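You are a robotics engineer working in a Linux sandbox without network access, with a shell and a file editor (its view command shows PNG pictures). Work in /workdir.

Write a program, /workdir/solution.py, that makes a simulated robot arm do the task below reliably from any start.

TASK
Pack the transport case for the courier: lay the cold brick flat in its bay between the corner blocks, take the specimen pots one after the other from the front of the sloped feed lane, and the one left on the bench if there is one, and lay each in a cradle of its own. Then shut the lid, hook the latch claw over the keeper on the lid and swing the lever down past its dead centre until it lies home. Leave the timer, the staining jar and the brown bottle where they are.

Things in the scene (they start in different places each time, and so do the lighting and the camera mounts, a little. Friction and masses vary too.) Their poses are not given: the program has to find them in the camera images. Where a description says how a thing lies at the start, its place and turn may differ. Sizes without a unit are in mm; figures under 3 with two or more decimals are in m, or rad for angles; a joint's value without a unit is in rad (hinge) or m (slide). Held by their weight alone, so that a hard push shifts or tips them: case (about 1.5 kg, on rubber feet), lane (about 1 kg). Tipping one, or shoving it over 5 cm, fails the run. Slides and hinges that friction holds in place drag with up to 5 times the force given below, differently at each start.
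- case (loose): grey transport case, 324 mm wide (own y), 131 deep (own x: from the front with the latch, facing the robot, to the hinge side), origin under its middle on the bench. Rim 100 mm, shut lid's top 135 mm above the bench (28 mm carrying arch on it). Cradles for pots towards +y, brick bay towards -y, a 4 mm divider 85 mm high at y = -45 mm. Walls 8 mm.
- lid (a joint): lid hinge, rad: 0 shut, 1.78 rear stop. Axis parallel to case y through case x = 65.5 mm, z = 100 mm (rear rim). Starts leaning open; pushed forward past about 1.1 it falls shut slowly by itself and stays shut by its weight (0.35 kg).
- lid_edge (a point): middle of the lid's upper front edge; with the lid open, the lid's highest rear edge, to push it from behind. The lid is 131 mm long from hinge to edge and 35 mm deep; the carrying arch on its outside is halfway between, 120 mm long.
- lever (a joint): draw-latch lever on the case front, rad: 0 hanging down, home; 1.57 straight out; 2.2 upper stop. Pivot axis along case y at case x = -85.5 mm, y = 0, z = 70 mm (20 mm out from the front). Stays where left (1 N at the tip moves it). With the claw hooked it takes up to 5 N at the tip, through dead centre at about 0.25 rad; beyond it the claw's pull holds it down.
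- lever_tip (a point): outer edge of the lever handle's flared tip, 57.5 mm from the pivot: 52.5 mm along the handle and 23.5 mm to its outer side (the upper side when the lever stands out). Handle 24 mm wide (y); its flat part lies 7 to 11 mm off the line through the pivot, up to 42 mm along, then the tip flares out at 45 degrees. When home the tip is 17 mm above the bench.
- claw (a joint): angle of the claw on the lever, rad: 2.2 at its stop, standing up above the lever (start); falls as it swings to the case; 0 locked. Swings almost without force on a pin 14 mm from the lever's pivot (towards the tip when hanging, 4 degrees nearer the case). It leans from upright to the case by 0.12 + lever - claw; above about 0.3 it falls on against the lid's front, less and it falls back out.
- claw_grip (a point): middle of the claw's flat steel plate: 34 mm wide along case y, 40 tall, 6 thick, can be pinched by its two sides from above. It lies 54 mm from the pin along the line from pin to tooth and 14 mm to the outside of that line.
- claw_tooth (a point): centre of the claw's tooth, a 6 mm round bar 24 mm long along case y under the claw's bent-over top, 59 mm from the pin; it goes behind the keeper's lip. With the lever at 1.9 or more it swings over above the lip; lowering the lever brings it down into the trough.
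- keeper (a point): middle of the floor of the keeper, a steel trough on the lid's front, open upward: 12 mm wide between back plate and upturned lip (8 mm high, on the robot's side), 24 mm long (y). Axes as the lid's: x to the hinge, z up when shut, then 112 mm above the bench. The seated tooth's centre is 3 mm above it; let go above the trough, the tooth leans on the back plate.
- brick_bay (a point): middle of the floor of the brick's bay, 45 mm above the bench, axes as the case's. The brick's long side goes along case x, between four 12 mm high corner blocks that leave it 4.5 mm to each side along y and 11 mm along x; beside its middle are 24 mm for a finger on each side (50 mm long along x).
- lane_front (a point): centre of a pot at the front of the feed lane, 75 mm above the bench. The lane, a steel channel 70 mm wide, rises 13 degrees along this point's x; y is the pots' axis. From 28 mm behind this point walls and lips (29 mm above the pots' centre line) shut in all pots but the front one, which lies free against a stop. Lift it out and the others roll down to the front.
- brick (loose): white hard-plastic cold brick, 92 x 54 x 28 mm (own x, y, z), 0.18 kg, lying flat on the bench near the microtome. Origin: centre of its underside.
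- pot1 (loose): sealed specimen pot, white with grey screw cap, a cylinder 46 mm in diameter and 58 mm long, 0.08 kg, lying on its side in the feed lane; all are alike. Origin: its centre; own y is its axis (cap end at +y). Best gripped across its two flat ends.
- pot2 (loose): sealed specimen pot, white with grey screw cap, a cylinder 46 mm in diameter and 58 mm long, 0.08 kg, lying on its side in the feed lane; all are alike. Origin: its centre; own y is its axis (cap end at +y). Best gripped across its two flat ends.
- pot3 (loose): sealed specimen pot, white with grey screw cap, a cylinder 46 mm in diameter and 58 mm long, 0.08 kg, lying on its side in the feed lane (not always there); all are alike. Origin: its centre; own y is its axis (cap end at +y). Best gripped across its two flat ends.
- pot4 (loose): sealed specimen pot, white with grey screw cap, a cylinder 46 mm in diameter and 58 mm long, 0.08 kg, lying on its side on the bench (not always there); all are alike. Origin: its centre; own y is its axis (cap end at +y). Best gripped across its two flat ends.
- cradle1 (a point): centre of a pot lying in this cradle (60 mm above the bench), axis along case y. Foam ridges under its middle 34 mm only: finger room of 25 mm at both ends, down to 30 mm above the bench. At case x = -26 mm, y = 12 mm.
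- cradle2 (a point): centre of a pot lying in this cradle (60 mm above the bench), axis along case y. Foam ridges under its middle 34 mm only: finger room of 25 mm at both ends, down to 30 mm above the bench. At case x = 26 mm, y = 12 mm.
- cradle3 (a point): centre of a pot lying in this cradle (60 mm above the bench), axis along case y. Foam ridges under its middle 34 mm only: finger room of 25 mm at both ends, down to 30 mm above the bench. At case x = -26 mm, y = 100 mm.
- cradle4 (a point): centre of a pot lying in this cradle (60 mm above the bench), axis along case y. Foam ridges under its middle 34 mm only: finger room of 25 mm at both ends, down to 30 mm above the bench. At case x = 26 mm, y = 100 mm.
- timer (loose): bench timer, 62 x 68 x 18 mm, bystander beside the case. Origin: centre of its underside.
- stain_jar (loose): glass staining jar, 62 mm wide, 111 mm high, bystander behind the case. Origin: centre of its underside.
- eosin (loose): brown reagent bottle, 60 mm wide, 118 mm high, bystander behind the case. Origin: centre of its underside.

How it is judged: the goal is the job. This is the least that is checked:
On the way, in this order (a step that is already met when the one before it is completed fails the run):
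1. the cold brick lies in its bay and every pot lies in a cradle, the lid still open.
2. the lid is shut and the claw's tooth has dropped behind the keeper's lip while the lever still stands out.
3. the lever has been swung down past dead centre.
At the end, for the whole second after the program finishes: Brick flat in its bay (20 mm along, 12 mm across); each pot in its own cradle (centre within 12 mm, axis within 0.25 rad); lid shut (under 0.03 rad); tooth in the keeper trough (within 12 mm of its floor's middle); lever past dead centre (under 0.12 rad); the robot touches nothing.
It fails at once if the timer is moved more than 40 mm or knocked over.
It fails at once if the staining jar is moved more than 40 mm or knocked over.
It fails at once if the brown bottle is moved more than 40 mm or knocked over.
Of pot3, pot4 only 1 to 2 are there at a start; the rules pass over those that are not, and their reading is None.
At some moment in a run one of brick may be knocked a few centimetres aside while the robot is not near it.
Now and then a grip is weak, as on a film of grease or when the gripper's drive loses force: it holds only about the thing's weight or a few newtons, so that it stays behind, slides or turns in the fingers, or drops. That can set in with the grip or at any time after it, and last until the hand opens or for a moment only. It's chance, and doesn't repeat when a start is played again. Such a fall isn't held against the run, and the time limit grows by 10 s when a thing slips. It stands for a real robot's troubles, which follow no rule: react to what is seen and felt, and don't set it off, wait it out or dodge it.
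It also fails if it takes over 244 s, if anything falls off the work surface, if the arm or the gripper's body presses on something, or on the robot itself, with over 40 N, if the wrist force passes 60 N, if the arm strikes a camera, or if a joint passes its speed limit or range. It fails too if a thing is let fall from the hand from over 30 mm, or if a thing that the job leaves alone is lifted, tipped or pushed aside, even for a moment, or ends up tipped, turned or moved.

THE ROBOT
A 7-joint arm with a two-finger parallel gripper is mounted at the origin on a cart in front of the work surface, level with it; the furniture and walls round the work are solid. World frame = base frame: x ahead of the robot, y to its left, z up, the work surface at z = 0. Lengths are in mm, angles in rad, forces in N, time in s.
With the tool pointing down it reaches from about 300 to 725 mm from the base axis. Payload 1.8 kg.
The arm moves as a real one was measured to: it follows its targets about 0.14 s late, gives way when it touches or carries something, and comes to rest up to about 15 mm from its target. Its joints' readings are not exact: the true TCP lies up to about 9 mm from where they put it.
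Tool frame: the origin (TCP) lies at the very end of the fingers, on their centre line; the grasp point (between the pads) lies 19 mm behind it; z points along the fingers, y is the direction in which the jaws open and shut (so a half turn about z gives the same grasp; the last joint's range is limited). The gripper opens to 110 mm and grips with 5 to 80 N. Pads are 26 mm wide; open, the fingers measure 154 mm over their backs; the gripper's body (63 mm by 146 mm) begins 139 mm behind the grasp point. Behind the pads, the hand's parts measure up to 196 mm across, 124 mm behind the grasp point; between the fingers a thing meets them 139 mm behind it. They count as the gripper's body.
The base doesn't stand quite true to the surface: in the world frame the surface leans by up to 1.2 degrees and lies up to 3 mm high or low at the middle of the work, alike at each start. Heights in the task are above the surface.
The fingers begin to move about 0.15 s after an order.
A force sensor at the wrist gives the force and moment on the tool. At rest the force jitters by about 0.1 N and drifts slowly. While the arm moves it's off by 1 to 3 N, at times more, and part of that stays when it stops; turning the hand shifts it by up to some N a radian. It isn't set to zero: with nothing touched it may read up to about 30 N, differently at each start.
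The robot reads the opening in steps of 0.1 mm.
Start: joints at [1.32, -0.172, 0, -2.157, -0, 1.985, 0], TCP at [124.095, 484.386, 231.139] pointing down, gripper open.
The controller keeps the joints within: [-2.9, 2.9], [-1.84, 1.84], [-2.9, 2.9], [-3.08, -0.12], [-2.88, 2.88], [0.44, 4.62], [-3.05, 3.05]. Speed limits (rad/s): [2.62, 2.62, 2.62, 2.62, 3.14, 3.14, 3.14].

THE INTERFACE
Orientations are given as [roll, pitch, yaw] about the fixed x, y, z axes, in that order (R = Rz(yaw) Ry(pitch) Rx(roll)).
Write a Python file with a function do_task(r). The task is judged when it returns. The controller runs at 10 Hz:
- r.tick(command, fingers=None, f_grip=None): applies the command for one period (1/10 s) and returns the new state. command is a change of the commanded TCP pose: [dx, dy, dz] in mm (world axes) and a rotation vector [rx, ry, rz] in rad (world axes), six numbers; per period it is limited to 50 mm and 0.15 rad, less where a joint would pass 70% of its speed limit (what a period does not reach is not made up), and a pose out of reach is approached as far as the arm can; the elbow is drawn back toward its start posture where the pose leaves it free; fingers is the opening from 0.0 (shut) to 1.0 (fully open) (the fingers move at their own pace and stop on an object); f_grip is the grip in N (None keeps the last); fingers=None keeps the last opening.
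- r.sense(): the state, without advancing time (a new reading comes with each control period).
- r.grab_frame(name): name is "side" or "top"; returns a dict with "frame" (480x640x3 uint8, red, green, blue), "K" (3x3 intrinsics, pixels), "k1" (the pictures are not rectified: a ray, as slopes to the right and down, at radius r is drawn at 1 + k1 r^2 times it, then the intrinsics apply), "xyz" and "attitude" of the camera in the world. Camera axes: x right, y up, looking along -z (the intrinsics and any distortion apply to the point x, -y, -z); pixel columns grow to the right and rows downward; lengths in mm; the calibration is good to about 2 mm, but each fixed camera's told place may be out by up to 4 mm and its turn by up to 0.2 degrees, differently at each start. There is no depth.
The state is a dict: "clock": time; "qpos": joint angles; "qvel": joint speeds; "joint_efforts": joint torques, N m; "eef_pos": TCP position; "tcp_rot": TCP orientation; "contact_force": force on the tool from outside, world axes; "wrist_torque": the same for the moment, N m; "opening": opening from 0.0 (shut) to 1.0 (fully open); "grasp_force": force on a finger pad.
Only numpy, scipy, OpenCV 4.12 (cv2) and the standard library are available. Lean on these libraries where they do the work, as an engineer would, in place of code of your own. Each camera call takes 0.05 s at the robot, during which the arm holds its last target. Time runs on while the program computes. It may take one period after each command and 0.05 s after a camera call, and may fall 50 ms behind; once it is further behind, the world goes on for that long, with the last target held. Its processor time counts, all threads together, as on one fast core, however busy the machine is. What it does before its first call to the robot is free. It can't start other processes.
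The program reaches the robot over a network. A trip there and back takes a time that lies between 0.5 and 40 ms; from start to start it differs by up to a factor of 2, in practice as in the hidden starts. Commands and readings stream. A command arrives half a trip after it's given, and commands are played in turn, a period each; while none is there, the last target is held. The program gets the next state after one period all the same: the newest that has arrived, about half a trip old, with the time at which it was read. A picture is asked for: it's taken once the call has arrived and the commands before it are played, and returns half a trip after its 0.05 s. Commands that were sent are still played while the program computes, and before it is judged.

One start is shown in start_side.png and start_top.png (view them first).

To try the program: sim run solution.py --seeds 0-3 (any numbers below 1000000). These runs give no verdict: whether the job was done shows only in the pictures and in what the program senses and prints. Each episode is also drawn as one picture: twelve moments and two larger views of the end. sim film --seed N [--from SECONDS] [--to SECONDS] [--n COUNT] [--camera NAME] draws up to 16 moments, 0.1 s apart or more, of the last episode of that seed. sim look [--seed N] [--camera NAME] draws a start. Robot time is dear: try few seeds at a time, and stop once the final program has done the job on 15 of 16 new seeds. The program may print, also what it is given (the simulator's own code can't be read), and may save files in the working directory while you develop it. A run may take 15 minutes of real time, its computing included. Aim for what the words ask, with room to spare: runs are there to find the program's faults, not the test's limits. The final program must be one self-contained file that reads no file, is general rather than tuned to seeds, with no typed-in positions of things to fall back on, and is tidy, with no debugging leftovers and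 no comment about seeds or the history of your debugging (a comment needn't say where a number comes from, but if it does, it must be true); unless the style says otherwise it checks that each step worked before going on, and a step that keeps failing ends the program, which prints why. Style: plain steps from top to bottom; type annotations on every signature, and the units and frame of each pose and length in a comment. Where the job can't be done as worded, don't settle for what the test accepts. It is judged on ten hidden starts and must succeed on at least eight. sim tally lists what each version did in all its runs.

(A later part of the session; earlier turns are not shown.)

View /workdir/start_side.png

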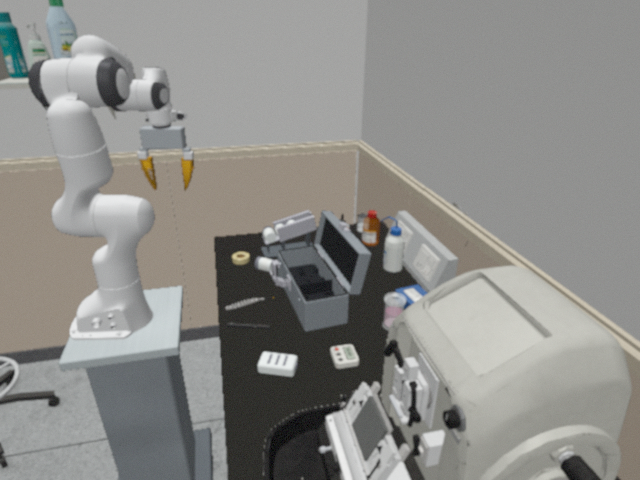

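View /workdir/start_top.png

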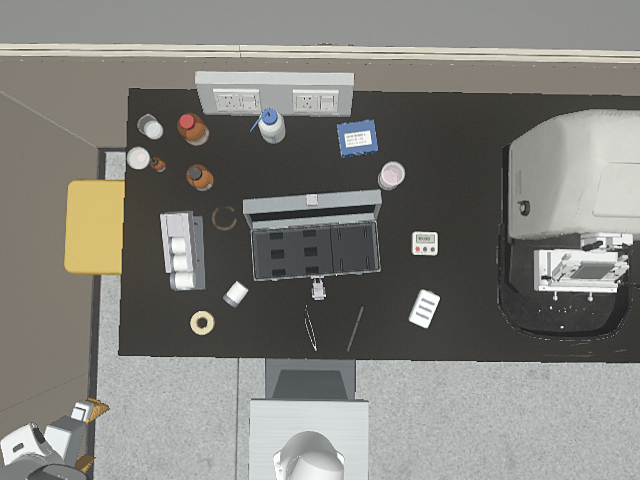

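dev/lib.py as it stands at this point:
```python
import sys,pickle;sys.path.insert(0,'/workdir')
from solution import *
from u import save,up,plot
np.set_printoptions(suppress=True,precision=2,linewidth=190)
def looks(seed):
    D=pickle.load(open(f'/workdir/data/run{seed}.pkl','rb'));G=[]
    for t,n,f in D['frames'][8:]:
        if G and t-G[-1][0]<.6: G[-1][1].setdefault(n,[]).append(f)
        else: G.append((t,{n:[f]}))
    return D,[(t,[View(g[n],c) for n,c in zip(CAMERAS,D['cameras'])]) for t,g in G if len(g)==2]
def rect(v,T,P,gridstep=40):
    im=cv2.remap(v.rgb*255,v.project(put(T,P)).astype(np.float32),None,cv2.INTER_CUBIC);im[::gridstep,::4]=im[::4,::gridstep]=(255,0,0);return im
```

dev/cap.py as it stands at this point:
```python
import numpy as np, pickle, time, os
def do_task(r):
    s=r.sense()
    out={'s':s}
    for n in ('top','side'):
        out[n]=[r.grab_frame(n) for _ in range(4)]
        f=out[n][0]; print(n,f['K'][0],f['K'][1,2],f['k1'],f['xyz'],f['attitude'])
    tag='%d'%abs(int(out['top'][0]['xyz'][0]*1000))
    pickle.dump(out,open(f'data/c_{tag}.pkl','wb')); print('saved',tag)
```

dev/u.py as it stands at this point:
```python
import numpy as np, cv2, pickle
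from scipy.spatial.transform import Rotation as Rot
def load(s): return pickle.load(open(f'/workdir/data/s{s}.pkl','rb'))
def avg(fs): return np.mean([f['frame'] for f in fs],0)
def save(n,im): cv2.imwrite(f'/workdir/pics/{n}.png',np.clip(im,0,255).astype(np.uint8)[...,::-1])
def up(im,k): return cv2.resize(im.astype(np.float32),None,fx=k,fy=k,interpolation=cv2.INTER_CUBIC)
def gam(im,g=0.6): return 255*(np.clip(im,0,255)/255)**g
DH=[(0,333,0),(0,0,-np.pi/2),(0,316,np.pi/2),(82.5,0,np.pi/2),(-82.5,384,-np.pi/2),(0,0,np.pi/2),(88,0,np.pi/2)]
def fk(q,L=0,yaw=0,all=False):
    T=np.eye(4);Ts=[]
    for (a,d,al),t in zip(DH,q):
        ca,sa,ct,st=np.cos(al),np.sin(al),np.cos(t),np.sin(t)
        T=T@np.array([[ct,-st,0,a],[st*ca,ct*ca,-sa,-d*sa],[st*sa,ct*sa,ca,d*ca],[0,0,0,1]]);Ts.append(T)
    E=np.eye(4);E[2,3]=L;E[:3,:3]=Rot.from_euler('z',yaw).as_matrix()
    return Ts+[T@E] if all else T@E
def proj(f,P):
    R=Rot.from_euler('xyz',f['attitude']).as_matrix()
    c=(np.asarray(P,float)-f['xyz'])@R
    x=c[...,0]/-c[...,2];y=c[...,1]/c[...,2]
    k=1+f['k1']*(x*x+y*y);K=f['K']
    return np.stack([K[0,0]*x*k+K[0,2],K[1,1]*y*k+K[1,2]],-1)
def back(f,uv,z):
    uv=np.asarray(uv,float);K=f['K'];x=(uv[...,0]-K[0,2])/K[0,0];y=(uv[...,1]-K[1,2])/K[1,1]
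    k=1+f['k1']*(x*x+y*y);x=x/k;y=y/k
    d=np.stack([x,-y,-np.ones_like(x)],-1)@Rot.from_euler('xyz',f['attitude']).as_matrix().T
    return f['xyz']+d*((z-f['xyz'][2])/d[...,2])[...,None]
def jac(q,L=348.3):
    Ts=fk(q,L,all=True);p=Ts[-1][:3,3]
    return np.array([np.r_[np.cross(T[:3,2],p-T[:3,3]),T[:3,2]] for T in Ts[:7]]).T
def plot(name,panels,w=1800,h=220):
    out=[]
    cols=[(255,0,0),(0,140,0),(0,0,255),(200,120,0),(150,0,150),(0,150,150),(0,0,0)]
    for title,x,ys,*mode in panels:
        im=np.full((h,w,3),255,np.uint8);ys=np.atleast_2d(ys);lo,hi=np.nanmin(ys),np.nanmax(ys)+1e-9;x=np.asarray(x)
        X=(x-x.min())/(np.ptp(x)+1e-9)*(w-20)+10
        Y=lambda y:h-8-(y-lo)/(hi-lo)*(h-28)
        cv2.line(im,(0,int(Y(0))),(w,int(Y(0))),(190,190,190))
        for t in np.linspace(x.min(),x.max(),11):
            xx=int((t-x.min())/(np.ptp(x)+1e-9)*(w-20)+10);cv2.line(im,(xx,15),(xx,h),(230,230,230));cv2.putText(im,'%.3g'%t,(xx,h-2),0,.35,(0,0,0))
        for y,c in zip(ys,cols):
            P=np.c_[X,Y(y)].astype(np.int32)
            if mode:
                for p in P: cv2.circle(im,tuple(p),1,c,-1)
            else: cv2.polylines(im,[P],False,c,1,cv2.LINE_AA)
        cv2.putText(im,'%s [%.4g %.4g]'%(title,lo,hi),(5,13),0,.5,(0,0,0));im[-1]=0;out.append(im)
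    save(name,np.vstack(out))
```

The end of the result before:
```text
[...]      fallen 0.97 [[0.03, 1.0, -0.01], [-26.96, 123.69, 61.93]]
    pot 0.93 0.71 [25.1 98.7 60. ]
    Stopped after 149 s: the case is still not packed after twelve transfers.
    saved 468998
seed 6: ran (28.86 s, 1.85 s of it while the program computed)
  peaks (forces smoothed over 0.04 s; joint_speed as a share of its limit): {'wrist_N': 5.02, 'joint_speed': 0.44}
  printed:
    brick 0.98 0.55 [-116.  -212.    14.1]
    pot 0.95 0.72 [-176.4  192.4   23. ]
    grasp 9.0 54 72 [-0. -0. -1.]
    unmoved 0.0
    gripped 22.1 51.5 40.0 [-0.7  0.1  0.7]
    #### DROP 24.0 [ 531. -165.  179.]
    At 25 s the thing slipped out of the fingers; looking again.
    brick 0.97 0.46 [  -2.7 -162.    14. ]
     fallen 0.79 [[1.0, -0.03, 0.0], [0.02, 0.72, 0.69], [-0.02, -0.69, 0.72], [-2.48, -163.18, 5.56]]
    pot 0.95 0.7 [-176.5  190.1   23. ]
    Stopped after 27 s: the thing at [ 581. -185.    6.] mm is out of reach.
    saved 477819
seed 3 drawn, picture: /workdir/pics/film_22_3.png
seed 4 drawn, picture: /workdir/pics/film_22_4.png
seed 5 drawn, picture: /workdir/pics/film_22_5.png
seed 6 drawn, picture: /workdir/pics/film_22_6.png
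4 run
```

```bash
cd /workdir/dev; cat > show2.py <<'E'
from lib import *
import sys
from u import avg
ims=[]
for a in sys.argv[1:]:
    s,i=map(int,a.split(':'));D,L=looks(s);t,V=L[i]
    c=fit_case(L[0][1],level(locate(L[0][1][0],CASE_SWATCH,'')))
    im=np.hstack([up(cv2.getRectSubPix(v.rgb*255,sz,tuple(v.project(put(c,p)).round())),3) for v,sz,p in zip(V,((221,141),(111,141)),((-40,20,60),(-40,0,80)))]);cv2.putText(im,'%s: %.1f'%(a,t),(5,20),0,.6,(255,255,0));ims.append(im)
ims+=[ims[0]*0]*(len(ims)%2)
save('show',np.vstack([np.hstack(ims[i:i+2]) for i in range(0,len(ims),2)]))
E
python3 show2.py 3:2 3:3 3:6 4:2 4:-1 5:4 6:1 3:-1
```

View /workdir/pics/show.png

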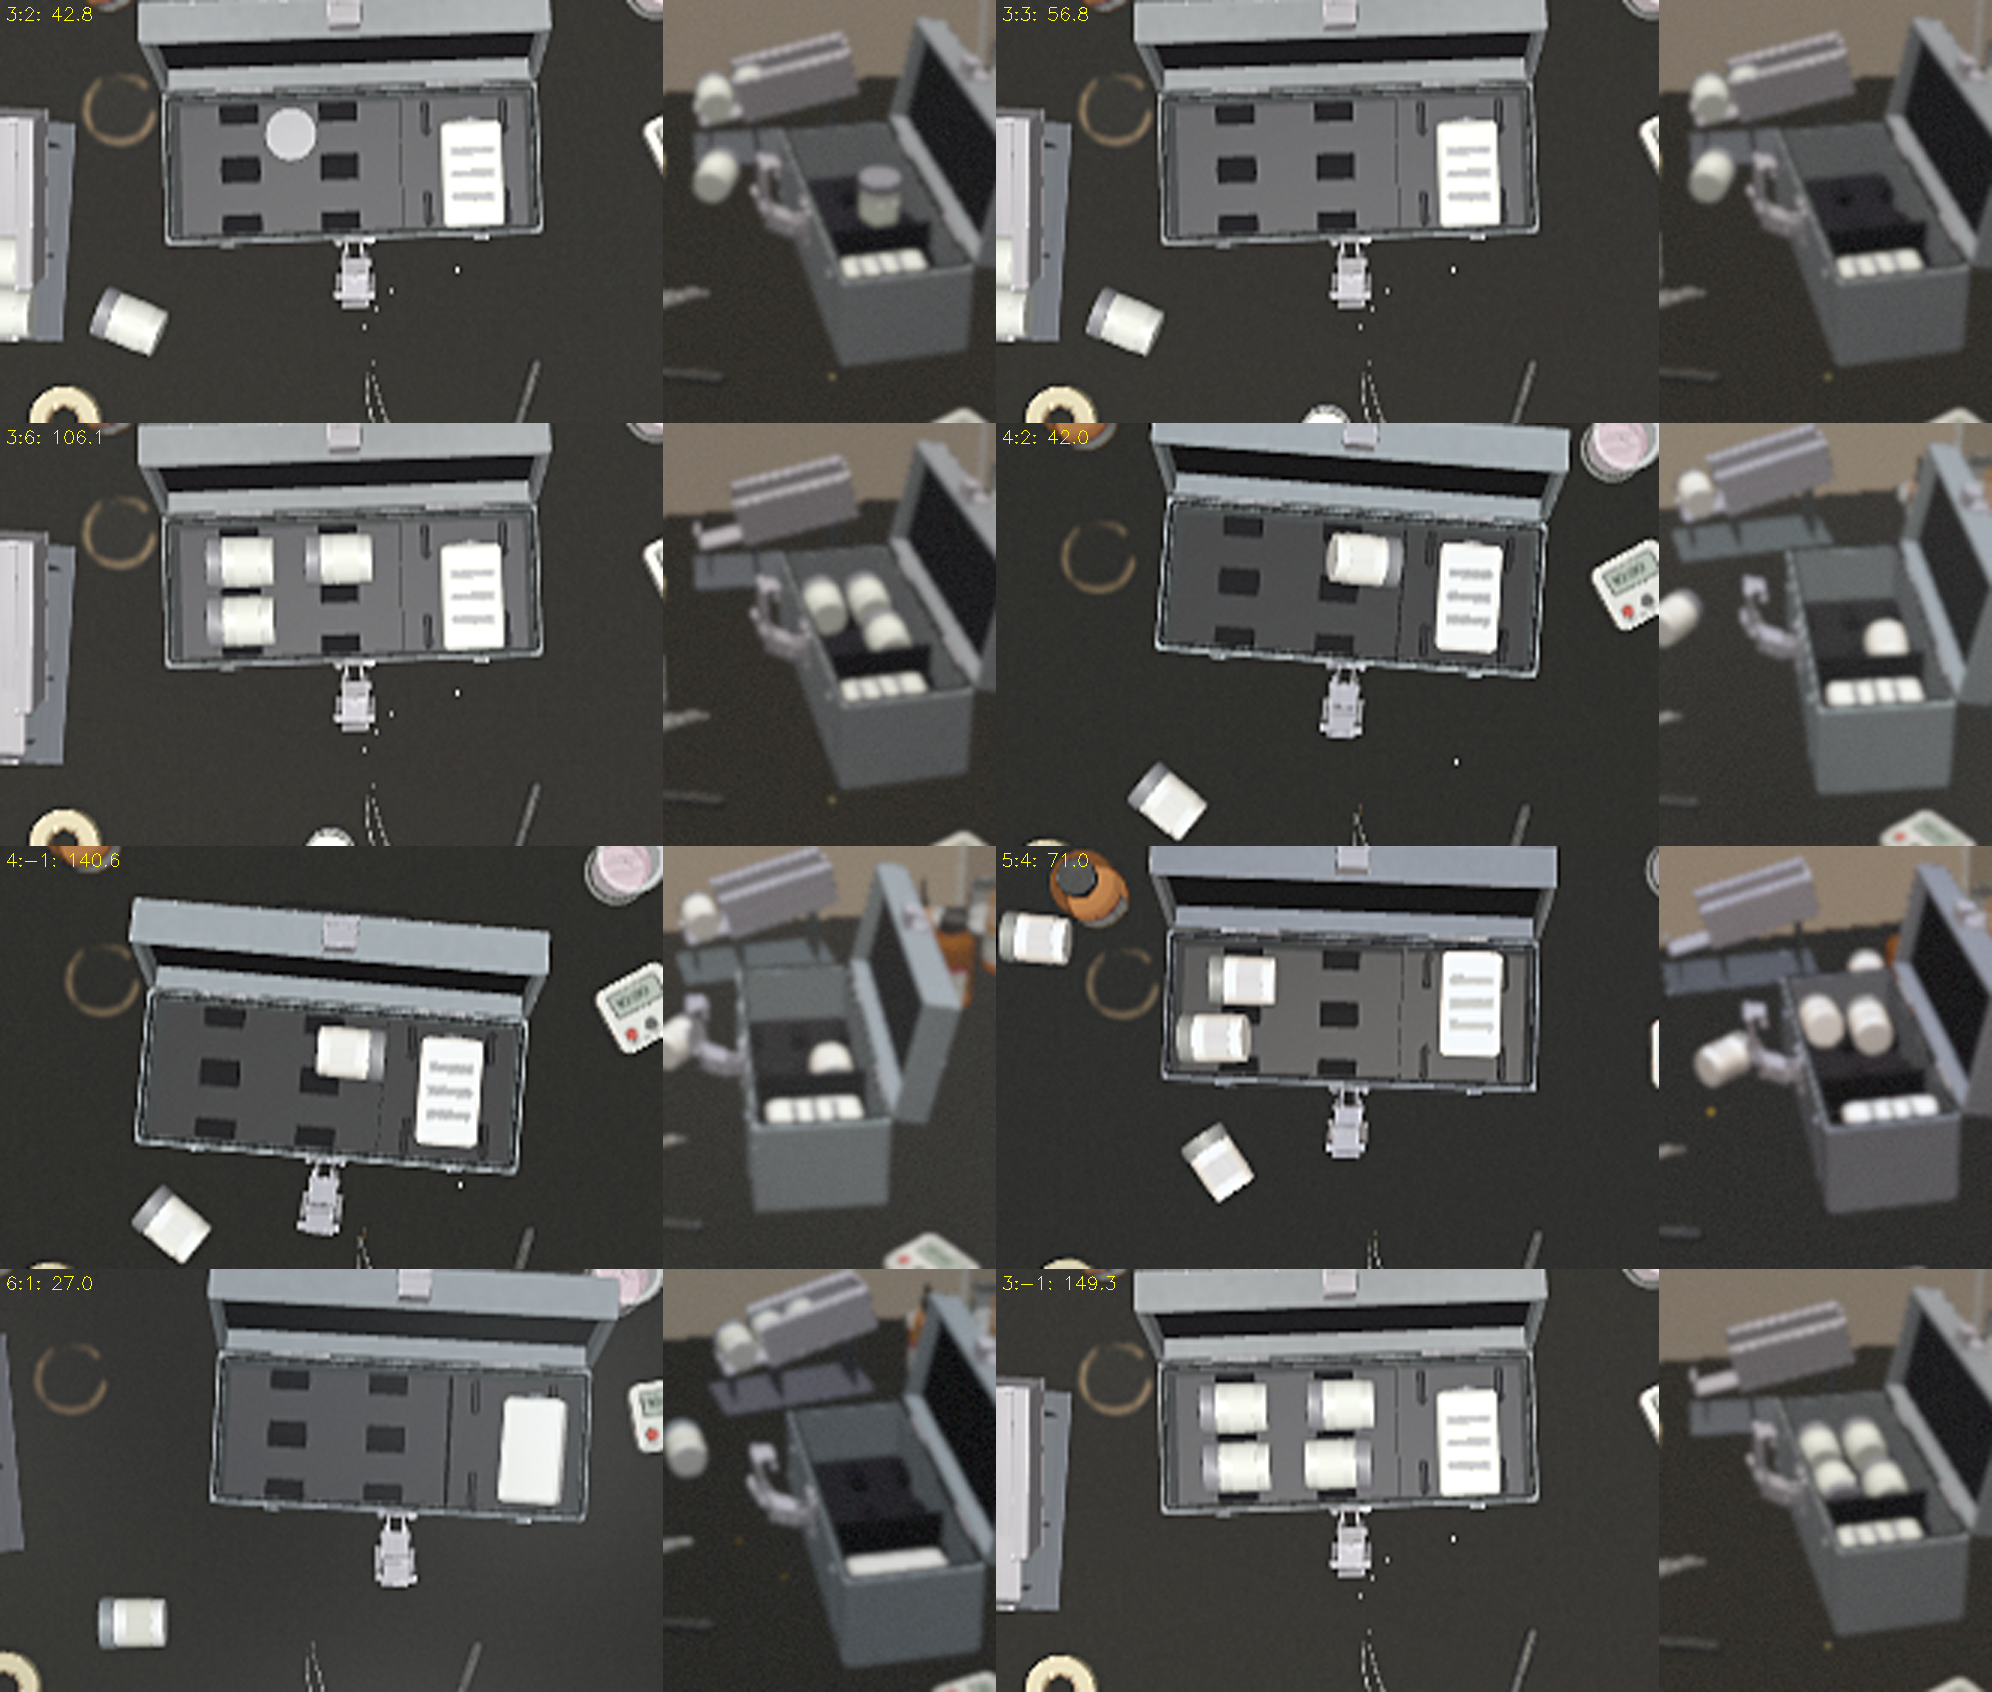

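```bash
cd /workdir; sed -i 's/range(4)\]/range(2)]/' dev/cap.py; sim run dev/cap.py --seeds 10-49 > data/cap.log; python3 - <<'E'
import re,os
t=open('/workdir/data/cap.log').read()
for s,tag in re.findall(r'seed (\d+):.*?saved (\d+)',t,re.S): os.rename(f'/workdir/data/c_{tag}.pkl',f'/workdir/data/s{s}.pkl')
E
cd dev; python3 - <<'E'
from u import *
ims=[avg(load(s)['top'])[130:360,115:475] for s in range(10,50)]
save('tops',np.vstack([np.hstack(ims[i*5:i*5+5]) for i in range(8)]))
E
```

View /workdir/pics/tops.png

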